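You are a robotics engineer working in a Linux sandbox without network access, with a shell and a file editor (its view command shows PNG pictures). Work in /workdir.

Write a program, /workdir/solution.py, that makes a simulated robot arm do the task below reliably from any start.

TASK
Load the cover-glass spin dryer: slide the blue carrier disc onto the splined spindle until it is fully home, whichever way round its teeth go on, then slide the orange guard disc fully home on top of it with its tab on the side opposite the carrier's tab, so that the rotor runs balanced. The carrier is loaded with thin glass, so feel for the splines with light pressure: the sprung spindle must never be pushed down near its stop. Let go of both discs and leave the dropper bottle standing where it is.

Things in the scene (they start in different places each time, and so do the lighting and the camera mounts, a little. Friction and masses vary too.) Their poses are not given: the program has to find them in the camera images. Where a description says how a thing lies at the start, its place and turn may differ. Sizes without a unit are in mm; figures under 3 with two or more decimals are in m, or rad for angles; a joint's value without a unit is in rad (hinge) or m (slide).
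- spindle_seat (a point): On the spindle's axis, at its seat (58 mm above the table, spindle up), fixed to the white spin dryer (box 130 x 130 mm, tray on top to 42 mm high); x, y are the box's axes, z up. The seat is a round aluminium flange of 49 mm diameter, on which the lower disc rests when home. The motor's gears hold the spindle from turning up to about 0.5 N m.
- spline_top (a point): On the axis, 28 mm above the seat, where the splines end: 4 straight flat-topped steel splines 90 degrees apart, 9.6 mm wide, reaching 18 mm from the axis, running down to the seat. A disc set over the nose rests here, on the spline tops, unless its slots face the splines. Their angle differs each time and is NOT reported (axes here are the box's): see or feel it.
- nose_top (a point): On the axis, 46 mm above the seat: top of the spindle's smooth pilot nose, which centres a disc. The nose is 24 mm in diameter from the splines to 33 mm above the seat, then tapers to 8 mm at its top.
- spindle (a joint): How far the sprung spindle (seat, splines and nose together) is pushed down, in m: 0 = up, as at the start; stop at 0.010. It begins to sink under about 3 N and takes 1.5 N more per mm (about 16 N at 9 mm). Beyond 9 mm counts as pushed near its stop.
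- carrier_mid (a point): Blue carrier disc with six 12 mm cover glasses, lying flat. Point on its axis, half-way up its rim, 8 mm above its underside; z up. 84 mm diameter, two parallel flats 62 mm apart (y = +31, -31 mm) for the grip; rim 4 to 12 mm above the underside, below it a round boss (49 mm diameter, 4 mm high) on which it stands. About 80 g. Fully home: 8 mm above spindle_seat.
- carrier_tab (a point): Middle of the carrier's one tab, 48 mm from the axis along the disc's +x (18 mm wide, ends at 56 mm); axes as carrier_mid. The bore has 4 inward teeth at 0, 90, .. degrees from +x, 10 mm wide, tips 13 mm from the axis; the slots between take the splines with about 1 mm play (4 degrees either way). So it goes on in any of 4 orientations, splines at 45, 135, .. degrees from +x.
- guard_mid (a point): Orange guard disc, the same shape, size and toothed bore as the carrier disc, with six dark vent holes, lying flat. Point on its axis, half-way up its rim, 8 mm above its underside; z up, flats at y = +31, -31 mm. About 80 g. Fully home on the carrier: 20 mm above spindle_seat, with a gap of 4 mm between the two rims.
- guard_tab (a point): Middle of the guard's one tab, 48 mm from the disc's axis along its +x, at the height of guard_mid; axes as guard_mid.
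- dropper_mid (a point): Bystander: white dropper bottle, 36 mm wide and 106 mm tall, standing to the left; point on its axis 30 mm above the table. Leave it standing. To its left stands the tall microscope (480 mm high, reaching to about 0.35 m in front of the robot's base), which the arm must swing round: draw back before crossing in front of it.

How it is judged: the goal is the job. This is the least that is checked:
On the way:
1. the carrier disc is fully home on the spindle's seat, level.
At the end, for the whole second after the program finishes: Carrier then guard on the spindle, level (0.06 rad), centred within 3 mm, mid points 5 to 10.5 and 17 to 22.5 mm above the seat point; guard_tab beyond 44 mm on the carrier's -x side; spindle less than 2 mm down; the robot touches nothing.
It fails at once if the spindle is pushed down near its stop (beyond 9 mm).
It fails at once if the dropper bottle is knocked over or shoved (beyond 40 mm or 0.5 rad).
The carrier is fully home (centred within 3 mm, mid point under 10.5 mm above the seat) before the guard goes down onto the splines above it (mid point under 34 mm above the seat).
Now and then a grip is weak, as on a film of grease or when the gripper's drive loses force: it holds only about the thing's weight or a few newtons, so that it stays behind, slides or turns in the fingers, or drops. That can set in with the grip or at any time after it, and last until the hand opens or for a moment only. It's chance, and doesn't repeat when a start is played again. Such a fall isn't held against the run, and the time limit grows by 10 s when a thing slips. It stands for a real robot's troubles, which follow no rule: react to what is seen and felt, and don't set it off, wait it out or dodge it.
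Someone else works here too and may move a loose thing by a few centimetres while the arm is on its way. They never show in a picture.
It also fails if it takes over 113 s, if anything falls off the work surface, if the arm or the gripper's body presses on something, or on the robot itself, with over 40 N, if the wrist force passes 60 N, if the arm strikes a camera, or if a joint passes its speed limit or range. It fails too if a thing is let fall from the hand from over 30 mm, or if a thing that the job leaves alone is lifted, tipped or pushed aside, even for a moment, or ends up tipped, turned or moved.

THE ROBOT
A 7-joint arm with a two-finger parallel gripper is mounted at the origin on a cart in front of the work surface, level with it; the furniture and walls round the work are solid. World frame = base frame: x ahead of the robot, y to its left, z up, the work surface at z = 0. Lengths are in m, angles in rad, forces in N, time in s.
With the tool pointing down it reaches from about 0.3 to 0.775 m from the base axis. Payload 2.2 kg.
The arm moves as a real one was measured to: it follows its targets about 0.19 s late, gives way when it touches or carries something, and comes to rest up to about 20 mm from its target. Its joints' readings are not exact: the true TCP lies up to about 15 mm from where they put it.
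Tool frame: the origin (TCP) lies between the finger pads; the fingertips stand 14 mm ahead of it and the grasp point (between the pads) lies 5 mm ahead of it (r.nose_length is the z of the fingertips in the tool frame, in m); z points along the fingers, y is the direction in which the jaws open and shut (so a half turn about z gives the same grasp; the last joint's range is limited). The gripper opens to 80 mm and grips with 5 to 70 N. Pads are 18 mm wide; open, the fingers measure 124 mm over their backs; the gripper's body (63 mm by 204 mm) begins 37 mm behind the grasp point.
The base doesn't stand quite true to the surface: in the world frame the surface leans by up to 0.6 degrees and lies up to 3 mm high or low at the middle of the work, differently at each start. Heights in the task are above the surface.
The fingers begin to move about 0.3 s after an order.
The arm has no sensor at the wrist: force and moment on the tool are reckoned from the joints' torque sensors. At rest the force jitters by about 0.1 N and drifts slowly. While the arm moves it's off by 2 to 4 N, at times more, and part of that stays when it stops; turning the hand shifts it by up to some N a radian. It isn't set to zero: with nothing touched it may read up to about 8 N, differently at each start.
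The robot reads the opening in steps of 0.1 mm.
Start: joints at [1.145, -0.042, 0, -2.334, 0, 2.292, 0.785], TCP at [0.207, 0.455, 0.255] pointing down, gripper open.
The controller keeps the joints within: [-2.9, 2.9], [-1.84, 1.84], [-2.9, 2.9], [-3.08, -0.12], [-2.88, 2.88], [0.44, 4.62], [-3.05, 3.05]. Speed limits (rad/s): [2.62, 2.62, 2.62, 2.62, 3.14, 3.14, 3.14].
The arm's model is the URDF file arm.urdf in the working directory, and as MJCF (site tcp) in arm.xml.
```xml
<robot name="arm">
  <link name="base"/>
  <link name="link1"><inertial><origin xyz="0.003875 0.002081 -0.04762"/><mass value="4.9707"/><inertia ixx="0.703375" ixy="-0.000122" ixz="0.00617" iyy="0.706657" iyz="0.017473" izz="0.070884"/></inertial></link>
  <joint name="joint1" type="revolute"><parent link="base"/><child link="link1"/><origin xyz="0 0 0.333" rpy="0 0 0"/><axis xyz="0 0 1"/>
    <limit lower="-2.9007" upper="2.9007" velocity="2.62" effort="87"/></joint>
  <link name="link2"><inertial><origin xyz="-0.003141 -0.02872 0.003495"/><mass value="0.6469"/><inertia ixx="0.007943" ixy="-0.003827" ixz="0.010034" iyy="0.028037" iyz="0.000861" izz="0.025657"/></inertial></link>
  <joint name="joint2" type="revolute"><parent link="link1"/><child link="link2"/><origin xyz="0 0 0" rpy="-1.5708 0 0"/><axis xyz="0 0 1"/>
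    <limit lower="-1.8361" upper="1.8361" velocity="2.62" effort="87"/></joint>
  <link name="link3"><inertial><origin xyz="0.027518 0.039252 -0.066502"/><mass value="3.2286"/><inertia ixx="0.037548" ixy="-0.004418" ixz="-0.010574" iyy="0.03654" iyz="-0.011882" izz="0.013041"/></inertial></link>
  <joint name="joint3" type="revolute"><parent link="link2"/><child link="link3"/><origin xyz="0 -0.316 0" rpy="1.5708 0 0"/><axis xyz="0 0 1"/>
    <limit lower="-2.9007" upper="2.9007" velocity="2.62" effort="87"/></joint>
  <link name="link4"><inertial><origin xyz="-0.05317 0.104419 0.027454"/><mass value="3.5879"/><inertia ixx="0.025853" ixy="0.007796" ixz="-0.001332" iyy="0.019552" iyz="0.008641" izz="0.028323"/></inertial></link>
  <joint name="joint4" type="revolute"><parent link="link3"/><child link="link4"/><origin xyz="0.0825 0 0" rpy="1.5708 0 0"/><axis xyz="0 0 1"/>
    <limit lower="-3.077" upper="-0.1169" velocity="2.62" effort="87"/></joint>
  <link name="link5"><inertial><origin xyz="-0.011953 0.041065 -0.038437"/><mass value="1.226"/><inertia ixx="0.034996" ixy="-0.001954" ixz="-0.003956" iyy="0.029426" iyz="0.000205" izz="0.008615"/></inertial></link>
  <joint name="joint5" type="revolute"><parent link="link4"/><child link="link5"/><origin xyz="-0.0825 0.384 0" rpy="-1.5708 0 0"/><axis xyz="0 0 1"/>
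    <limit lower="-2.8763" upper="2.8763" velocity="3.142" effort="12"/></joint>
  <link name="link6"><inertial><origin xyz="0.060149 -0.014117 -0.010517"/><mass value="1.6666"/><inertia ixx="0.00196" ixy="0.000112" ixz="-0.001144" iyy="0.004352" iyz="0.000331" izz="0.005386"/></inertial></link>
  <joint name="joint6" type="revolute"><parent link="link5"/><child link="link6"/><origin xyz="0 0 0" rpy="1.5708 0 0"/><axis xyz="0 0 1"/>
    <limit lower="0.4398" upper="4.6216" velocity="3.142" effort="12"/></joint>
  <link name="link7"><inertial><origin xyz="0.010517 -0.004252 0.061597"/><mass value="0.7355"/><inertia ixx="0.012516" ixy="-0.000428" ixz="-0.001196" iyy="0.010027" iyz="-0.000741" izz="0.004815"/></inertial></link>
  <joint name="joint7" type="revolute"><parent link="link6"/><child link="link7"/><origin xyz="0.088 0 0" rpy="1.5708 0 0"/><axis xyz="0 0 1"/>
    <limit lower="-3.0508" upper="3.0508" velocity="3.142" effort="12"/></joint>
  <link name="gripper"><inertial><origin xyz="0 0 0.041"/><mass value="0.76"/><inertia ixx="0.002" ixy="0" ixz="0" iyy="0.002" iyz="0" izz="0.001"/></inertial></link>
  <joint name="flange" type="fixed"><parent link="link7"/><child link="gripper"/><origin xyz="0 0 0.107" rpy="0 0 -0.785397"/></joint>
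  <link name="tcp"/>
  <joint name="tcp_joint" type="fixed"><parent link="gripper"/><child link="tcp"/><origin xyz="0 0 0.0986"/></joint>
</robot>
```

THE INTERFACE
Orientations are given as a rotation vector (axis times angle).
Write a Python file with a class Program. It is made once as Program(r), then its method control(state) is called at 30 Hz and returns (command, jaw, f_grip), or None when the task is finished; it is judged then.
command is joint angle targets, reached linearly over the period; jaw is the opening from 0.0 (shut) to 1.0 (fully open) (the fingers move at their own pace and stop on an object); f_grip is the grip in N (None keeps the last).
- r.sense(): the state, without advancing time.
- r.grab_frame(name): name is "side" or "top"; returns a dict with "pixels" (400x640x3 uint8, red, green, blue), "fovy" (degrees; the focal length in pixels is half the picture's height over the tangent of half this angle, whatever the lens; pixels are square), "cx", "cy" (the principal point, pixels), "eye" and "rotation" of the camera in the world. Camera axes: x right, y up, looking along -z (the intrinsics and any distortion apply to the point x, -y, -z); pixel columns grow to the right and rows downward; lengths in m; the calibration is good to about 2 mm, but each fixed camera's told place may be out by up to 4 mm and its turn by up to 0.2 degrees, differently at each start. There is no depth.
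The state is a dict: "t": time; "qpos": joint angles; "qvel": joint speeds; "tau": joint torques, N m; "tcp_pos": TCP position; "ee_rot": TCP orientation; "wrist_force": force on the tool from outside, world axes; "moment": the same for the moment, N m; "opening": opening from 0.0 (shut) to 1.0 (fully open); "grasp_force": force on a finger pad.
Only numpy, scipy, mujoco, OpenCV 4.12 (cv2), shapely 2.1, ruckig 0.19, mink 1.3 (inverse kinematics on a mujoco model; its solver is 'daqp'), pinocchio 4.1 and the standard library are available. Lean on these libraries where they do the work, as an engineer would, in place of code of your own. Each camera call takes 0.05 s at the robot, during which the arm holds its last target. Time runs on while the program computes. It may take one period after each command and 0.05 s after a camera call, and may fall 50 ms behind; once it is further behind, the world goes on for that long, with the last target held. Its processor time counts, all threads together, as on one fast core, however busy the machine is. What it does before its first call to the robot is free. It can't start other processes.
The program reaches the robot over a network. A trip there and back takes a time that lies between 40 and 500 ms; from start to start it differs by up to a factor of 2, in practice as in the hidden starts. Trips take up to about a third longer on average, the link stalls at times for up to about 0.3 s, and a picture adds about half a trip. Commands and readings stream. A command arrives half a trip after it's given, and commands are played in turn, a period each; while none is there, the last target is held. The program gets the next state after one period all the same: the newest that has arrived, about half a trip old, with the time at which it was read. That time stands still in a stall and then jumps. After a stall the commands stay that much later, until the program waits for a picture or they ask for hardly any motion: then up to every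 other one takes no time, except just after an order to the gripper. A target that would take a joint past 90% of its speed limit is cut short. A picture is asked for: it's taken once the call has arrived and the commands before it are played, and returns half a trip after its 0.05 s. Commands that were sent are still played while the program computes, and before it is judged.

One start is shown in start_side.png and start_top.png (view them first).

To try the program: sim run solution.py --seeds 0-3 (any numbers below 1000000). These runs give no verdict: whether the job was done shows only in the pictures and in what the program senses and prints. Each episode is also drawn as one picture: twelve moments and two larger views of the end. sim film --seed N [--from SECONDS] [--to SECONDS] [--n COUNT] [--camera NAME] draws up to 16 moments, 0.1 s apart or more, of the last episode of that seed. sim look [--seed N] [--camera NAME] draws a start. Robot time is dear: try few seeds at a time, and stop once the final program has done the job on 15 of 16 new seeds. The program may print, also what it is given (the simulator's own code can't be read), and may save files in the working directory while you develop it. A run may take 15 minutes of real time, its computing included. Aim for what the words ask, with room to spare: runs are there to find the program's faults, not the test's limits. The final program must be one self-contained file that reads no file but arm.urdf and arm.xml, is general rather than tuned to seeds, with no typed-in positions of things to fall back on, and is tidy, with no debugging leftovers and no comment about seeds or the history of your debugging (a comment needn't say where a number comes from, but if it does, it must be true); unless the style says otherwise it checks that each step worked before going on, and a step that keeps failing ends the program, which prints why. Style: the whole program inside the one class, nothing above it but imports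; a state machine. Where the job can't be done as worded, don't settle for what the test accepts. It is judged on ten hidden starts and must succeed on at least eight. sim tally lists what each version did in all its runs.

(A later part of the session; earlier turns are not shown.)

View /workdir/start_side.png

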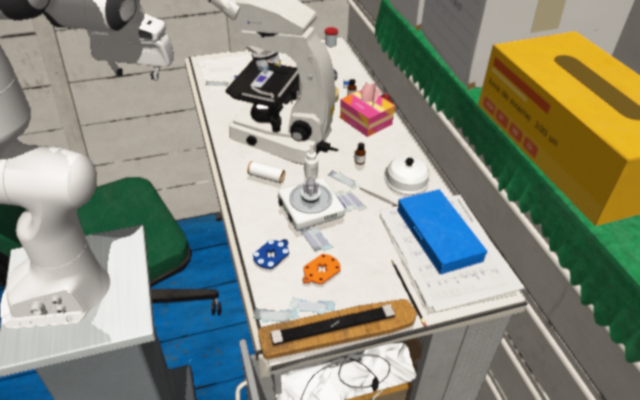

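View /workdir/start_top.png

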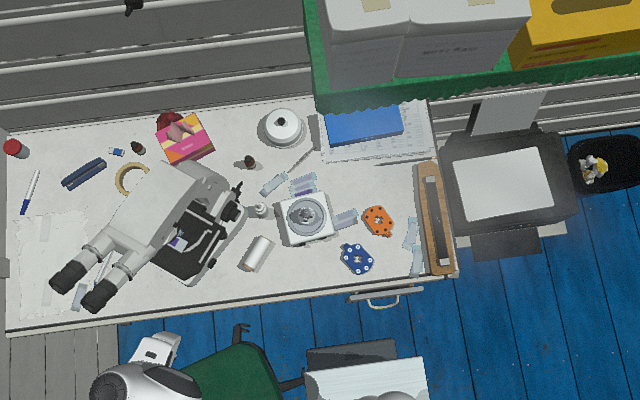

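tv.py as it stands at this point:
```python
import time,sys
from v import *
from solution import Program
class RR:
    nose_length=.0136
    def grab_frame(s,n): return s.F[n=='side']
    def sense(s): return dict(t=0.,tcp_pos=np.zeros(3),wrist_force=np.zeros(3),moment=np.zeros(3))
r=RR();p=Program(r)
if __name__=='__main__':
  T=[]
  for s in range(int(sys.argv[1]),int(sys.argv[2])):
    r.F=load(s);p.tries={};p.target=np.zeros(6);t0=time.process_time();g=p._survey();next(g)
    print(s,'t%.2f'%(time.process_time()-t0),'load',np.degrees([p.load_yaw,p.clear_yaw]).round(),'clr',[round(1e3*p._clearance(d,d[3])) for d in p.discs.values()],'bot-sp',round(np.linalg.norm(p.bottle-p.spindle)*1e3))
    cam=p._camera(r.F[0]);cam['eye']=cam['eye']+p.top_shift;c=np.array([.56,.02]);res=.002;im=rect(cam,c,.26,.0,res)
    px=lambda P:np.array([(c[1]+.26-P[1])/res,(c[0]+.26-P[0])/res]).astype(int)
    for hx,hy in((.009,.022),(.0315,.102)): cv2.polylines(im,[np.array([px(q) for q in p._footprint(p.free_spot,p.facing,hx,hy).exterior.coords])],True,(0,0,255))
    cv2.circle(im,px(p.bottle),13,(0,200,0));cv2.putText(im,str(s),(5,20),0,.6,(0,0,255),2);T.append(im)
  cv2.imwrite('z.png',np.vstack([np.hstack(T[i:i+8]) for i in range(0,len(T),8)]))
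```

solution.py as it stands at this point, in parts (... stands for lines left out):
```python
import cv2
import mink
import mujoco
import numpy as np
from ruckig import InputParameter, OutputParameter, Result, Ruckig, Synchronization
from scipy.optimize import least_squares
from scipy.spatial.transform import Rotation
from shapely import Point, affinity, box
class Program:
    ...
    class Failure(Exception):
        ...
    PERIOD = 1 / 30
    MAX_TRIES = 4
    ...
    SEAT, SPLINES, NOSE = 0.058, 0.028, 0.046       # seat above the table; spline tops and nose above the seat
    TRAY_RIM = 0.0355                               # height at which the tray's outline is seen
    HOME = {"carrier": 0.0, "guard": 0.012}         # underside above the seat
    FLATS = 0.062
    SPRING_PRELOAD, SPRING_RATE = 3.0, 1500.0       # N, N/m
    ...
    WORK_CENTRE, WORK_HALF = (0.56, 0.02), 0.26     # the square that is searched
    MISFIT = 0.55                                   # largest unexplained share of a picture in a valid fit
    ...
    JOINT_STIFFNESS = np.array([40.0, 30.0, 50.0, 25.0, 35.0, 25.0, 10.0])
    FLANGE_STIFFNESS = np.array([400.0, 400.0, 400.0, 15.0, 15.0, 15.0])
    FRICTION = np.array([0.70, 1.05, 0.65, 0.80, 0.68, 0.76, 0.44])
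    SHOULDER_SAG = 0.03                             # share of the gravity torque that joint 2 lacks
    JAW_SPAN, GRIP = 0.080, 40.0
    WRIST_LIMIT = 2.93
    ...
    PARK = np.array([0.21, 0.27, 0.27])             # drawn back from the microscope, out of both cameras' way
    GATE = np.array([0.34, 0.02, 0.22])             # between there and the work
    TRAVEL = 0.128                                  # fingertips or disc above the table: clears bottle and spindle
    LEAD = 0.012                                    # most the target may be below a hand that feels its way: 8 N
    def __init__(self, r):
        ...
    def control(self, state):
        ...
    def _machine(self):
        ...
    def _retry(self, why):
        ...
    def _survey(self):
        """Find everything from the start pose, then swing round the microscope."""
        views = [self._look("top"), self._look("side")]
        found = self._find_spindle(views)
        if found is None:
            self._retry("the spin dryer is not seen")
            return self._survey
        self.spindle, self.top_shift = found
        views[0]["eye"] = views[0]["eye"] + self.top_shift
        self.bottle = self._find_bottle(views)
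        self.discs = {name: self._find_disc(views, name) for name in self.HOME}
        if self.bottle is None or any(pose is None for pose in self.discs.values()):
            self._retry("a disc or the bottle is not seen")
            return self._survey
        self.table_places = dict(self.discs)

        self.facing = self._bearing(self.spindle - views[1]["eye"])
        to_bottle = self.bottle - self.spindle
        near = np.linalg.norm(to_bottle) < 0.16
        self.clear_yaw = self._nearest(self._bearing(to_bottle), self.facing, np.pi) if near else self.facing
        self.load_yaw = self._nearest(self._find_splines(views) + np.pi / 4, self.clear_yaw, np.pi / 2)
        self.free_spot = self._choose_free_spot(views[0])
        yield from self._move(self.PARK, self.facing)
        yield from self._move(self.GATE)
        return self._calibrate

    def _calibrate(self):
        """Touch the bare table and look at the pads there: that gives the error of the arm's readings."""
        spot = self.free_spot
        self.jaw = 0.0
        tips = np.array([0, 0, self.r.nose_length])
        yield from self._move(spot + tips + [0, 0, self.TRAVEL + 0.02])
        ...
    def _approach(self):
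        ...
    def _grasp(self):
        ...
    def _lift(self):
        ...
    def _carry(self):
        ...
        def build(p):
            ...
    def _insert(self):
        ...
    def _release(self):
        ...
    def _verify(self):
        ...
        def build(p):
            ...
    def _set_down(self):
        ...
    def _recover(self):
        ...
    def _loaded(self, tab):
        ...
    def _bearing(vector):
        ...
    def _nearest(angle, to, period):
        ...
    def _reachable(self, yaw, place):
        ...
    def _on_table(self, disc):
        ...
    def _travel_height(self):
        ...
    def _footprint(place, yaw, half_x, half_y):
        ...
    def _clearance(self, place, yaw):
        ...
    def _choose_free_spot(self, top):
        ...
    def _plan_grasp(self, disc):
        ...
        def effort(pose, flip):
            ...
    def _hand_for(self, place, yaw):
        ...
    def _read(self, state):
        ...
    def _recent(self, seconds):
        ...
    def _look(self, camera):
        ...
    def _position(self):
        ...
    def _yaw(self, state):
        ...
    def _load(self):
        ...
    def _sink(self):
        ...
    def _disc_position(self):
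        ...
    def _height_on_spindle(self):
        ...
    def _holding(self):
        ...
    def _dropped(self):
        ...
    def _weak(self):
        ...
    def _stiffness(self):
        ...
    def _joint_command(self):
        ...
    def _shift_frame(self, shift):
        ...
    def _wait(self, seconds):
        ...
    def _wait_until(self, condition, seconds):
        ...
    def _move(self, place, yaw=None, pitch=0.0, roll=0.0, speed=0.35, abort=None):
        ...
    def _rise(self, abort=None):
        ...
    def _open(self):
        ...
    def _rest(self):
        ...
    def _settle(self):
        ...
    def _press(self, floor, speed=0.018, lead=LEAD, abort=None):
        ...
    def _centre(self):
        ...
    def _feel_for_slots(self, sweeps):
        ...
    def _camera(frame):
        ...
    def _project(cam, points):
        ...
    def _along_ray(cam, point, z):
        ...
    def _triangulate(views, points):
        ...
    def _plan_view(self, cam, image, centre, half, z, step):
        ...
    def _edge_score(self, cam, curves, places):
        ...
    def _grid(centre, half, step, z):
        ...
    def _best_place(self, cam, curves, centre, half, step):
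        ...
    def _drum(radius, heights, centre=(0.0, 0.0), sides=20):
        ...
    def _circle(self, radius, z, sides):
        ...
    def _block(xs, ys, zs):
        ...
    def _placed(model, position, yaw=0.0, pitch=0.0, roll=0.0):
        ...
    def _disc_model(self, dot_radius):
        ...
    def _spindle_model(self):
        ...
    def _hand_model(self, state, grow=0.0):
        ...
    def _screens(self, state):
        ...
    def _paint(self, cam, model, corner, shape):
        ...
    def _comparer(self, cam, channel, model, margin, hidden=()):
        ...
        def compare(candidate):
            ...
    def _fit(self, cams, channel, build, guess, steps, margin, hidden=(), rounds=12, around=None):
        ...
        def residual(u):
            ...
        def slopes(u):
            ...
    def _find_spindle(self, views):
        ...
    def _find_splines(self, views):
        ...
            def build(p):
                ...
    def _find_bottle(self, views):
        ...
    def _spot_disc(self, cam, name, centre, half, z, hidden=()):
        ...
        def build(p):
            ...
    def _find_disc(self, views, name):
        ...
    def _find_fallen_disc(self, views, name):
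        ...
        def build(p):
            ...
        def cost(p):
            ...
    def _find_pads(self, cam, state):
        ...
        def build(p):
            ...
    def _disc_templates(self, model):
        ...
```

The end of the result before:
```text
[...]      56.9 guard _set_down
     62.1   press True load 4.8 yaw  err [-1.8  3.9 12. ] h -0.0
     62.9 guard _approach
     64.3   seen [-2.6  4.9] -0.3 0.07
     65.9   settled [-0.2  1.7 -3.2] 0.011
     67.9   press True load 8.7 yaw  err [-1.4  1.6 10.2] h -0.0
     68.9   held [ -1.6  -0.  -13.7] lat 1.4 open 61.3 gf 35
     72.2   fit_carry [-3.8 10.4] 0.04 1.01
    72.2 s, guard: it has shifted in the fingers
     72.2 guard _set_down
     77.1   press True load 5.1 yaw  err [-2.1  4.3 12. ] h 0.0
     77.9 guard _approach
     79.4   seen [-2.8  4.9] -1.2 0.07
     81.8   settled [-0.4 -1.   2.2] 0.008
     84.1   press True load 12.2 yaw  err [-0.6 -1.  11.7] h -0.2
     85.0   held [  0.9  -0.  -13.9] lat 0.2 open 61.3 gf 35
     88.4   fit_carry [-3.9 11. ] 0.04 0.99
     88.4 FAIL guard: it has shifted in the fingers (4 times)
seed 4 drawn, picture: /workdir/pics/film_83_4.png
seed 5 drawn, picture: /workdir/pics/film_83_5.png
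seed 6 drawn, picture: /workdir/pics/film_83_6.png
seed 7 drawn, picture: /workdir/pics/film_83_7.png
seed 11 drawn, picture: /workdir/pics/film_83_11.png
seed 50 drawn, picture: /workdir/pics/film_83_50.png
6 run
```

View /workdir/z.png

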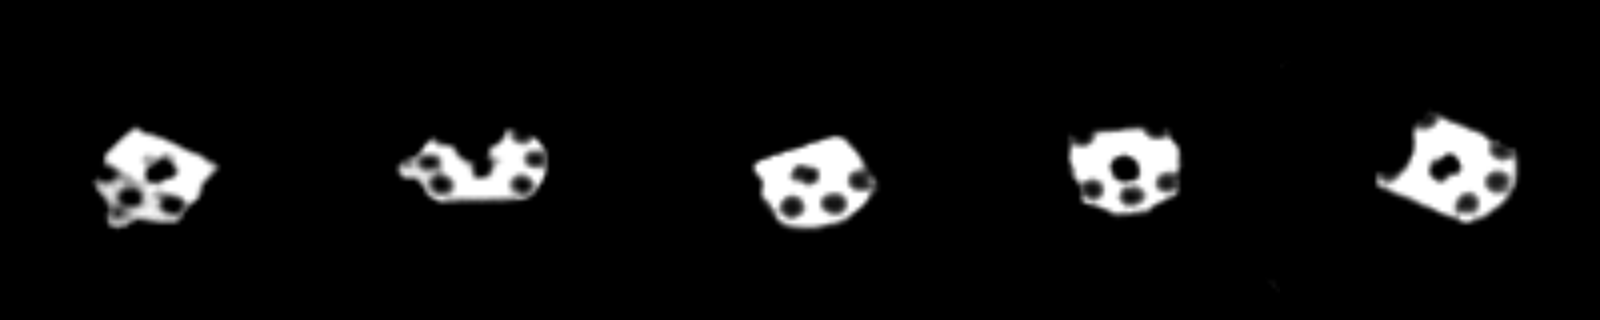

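```bash
cd /workdir; cat > t3.py <<'E'
from tv import *
import glob
I=[]
for s in (0,1,2,3,4,5,6,7,11,20,50):
    L,FR=pickle.load(open('data/run%d.pkl'%s,'rb'))
    f=[f for f in FR if f[0]=='_calibrate'][0];cam=f[2];pads=np.vstack([c for sh,c in f[5] if sh==1]);c=proj(cam,pads.mean(0)).round().astype(int)
    im=cv2.resize(cam['pixels'][c[1]-15:c[1]+15,c[0]-15:c[0]+15,::-1],None,fx=12,fy=12,interpolation=2)
    for sh,P in f[5]: cv2.polylines(im,[cv2.convexHull((((proj(cam,P)-c+15.5)*12-.5)*16).astype(np.int32))],True,(0,220,0),1,cv2.LINE_AA,4)
    cv2.putText(im,str(s),(5,20),0,.7,(0,0,255));I.append(im)
    for f in FR:
        if f[0]=='_carry' and len(f)>5:
            st=f[3];rim=f[5][0][1];d=rim.mean(0)-[0,0,.008]-st['tcp_pos']-f[4]
            g=[l for l in L if l['cur']=='_grasp' and l['t']<st['t']][-1]
            a=[x for x in FR if x[0]=='_approach' and x[3]['t']<st['t']][-1];dp=a[5][0][1].mean(0)-g['tcp_pos']-g['offset']
            y=p._yaw(st);Rz=lambda a:np.array([[np.cos(a),np.sin(a)],[-np.sin(a),np.cos(a)]])
            print(s,'%.0f grasp yaw %4.0f at'%(st['t'],np.degrees(g['yaw'])),g['tcp_pos'][:2],'disc in hand frame',(Rz(g['yaw'])@dp[:2]*1e3).round(1),'| view yaw %4.0f'%np.degrees(y),(Rz(y)@d[:2]*1e3).round(1))
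I.append(0*I[0]);cv2.imwrite('z.png',np.vstack([np.hstack(I[i:i+4]) for i in (0,4,8)]))
E
python t3.py
```

View /workdir/z.png

```text
0 22 grasp yaw   18 at [0.47 0.1 ] disc in hand frame [1.5 0.2] | view yaw   97 [0.1 2. ]
0 49 grasp yaw  -19 at [ 0.55 -0.09] disc in hand frame [1.4 1.4] | view yaw   97 [-0.8  1.8]
0 66 grasp yaw  161 at [ 0.54 -0.09] disc in hand frame [-2.   0.9] | view yaw   97 [-4.8  2.5]
1 21 grasp yaw   55 at [ 0.42 -0.11] disc in hand frame [ 1.  -0.2] | view yaw   44 [ 6.9 -3.3]
1 44 grasp yaw -100 at [0.41 0.16] disc in hand frame [0.1 0.1] | view yaw   43 [-14.1  -9.2]
1 60 grasp yaw   73 at [0.41 0.16] disc in hand frame [-12.6  -1.3] | view yaw   43 [-5.7 -4.5]
2 24 grasp yaw    9 at [ 0.57 -0.05] disc in hand frame [ 2.2 -0. ] | view yaw   44 [-1.8 -2.6]
2 45 grasp yaw   14 at [0.44 0.13] disc in hand frame [ 1.  -1.1] | view yaw   44 [-1.7 -1.1]
3 22 grasp yaw  107 at [0.43 0.09] disc in hand frame [-1.5 -1.8] | view yaw   57 [ 4.  -1.5]
3 41 grasp yaw   56 at [ 0.47 -0.16] disc in hand frame [ 2.3 -0.4] | view yaw   57 [ 3.6 -2.1]
4 23 grasp yaw  -67 at [0.44 0.1 ] disc in hand frame [-1.2  1. ] | view yaw   83 [-13.5   1.1]
4 41 grasp yaw  -68 at [0.43 0.11] disc in hand frame [1.5 1.7] | view yaw   83 [-10.9   1.3]
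4 58 grasp yaw  -68 at [0.43 0.11] disc in hand frame [1.5 1.8] | view yaw   83 [-10.9   1.2]
4 75 grasp yaw  -69 at [0.42 0.11] disc in hand frame [1.6 1.8] | view yaw   83 [-10.3   1. ]
5 22 grasp yaw  117 at [ 0.54 -0.04] disc in hand frame [ 0.5 -1.1] | view yaw   45 [ 1.6 -1.4]
5 44 grasp yaw   29 at [ 0.47 -0.14] disc in hand frame [2.6 0.8] | view yaw   45 [ 0.1 -4. ]
6 21 grasp yaw  169 at [ 0.5  -0.08] disc in hand frame [-2.3 -1.3] | view yaw   98 [-6.   2.9]
6 39 grasp yaw   81 at [0.49 0.06] disc in hand frame [ 2.1 -7.4] | view yaw   98 [7.7 5.5]
6 54 grasp yaw   80 at [0.49 0.06] disc in hand frame [ 2.  -4.8] | view yaw   98 [7.  4.7]
7 21 grasp yaw  154 at [ 0.49 -0.04] disc in hand frame [-1.1 -2.1] | view yaw   99 [-6.7  3.8]
7 42 grasp yaw   87 at [0.42 0.12] disc in hand frame [-0.3 -0.7] | view yaw   98 [5.4 6.2]
7 57 grasp yaw   85 at [0.42 0.13] disc in hand frame [-1.1 -1.2] | view yaw   98 [4.5 6.7]
7 72 grasp yaw   85 at [0.41 0.13] disc in hand frame [-1.6 -1.4] | view yaw   98 [4.7 6. ]
7 88 grasp yaw   84 at [0.41 0.13] disc in hand frame [ 0.9 -0.2] | view yaw   98 [7.7 6.1]
11 23 grasp yaw  -14 at [0.48 0.12] disc in hand frame [-0.5  3.7] | view yaw   41 [-3.  -2.4]
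11 44 grasp yaw  -65 at [ 0.55 -0.15] disc in hand frame [-0.6  2.4] | view yaw   41 [-0.6 -2.5]
20 22 grasp yaw   28 at [ 0.51 -0.13] disc in hand frame [-1.6 -3.2] | view yaw   99 [ 1.2 -1.1]
20 38 grasp yaw   29 at [ 0.51 -0.13] disc in hand frame [ 0.8 -1.1] | view yaw   99 [1.9 0.3]
20 100 grasp yaw  151 at [ 0.43 -0.05] disc in hand frame [ 1.4 -1.6] | view yaw   87 [1.1 0.2]
50 20 grasp yaw  133 at [ 0.59 -0.08] disc in hand frame [-1.1  0.3] | view yaw   83 [-5.2 -0.2]
50 58 grasp yaw  117 at [0.41 0.09] disc in hand frame [-13.3  -0.9] | view yaw   84 [-12.5   0.9]
```

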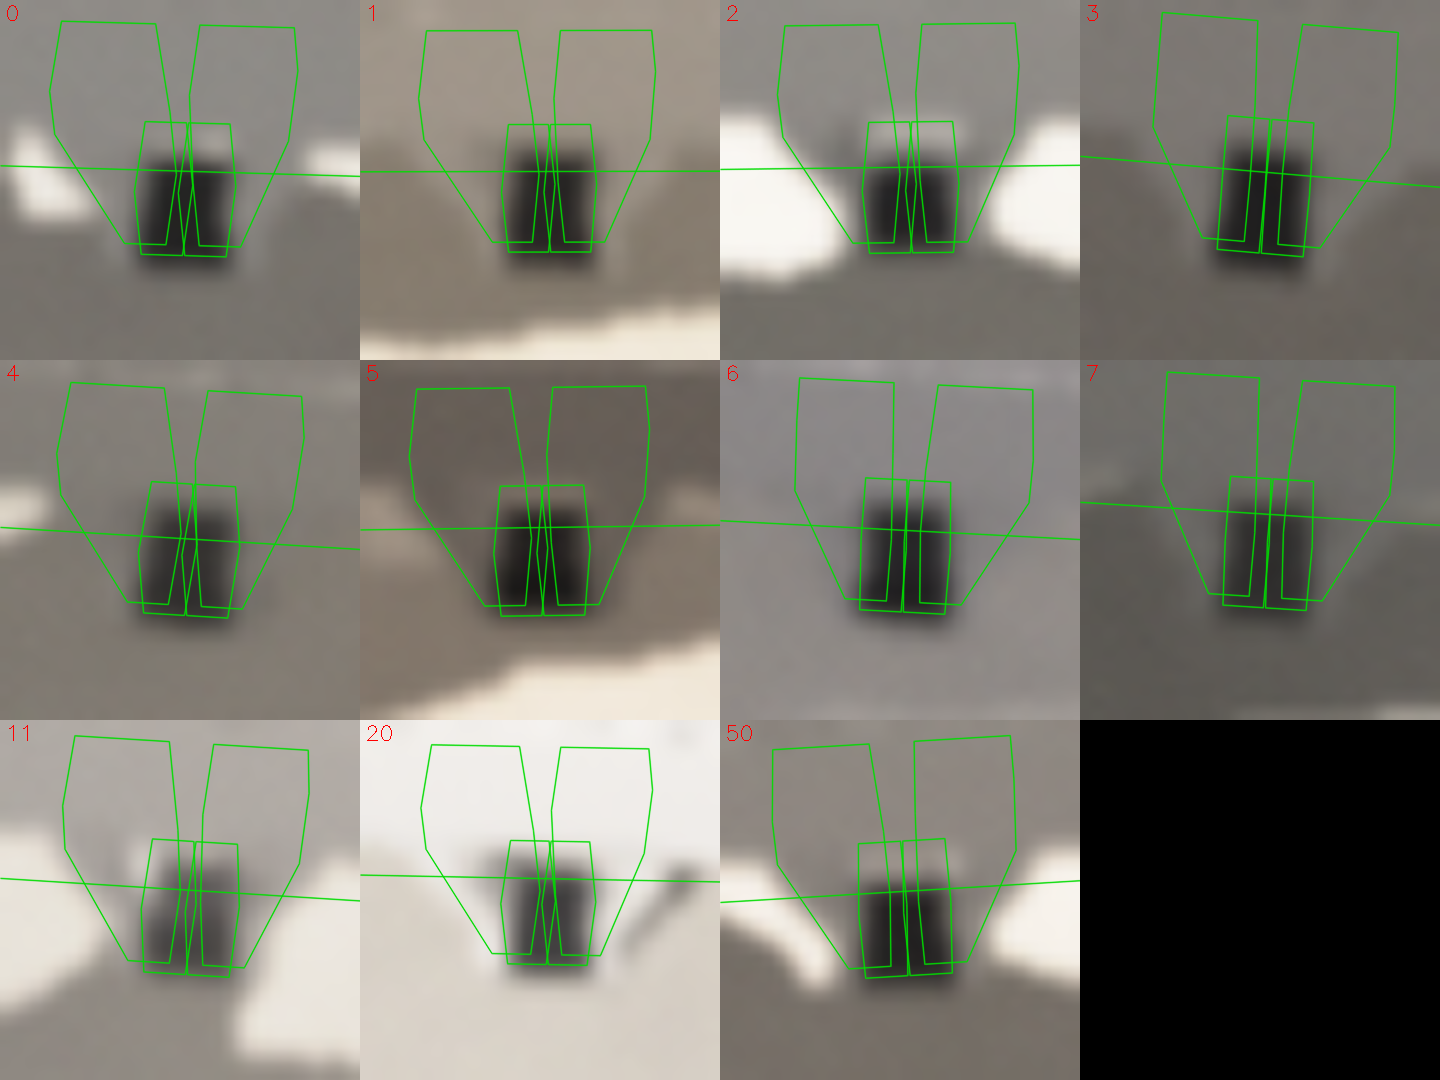

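```bash
cd /workdir; cat > t3.py <<'E'
from tv import *
I=[]
for s,ks in ((7,(2,3,4,6,7)),(4,(2,3,4,5,6)),(1,(2,3,4,6,7)),(6,(2,3,4,6,7))):
    L,FR=pickle.load(open('data/run%d.pkl'%s,'rb'))
    for k in ks:
        f=FR[k];cam=f[2];p.offset=FR[3][4];H=p._hand_model(f[3]);c=proj(cam,f[3]['tcp_pos']+p.offset).round().astype(int)
        im=cv2.resize(cam['pixels'][c[1]-25:c[1]+25,c[0]-33:c[0]+33,::-1],None,fx=6,fy=6,interpolation=2)
        for sh,P in H+f[5][:1]: cv2.polylines(im,[cv2.convexHull((((proj(cam,P)-c+[33.5,25.5])*6-.5)*16).astype(np.int32))],True,(0,220,0) if sh==1 else (255,200,0),1,cv2.LINE_AA,4)
        cv2.putText(im,'%d %s v=%.3f'%(s,f[0],np.abs(f[3]['qvel']).max()),(5,20),0,.6,(0,0,255));I.append(im)
cv2.imwrite('z.png',np.vstack([np.hstack(I[i:i+5]) for i in range(0,20,5)]))
E
python t3.py
```

View /workdir/z.png

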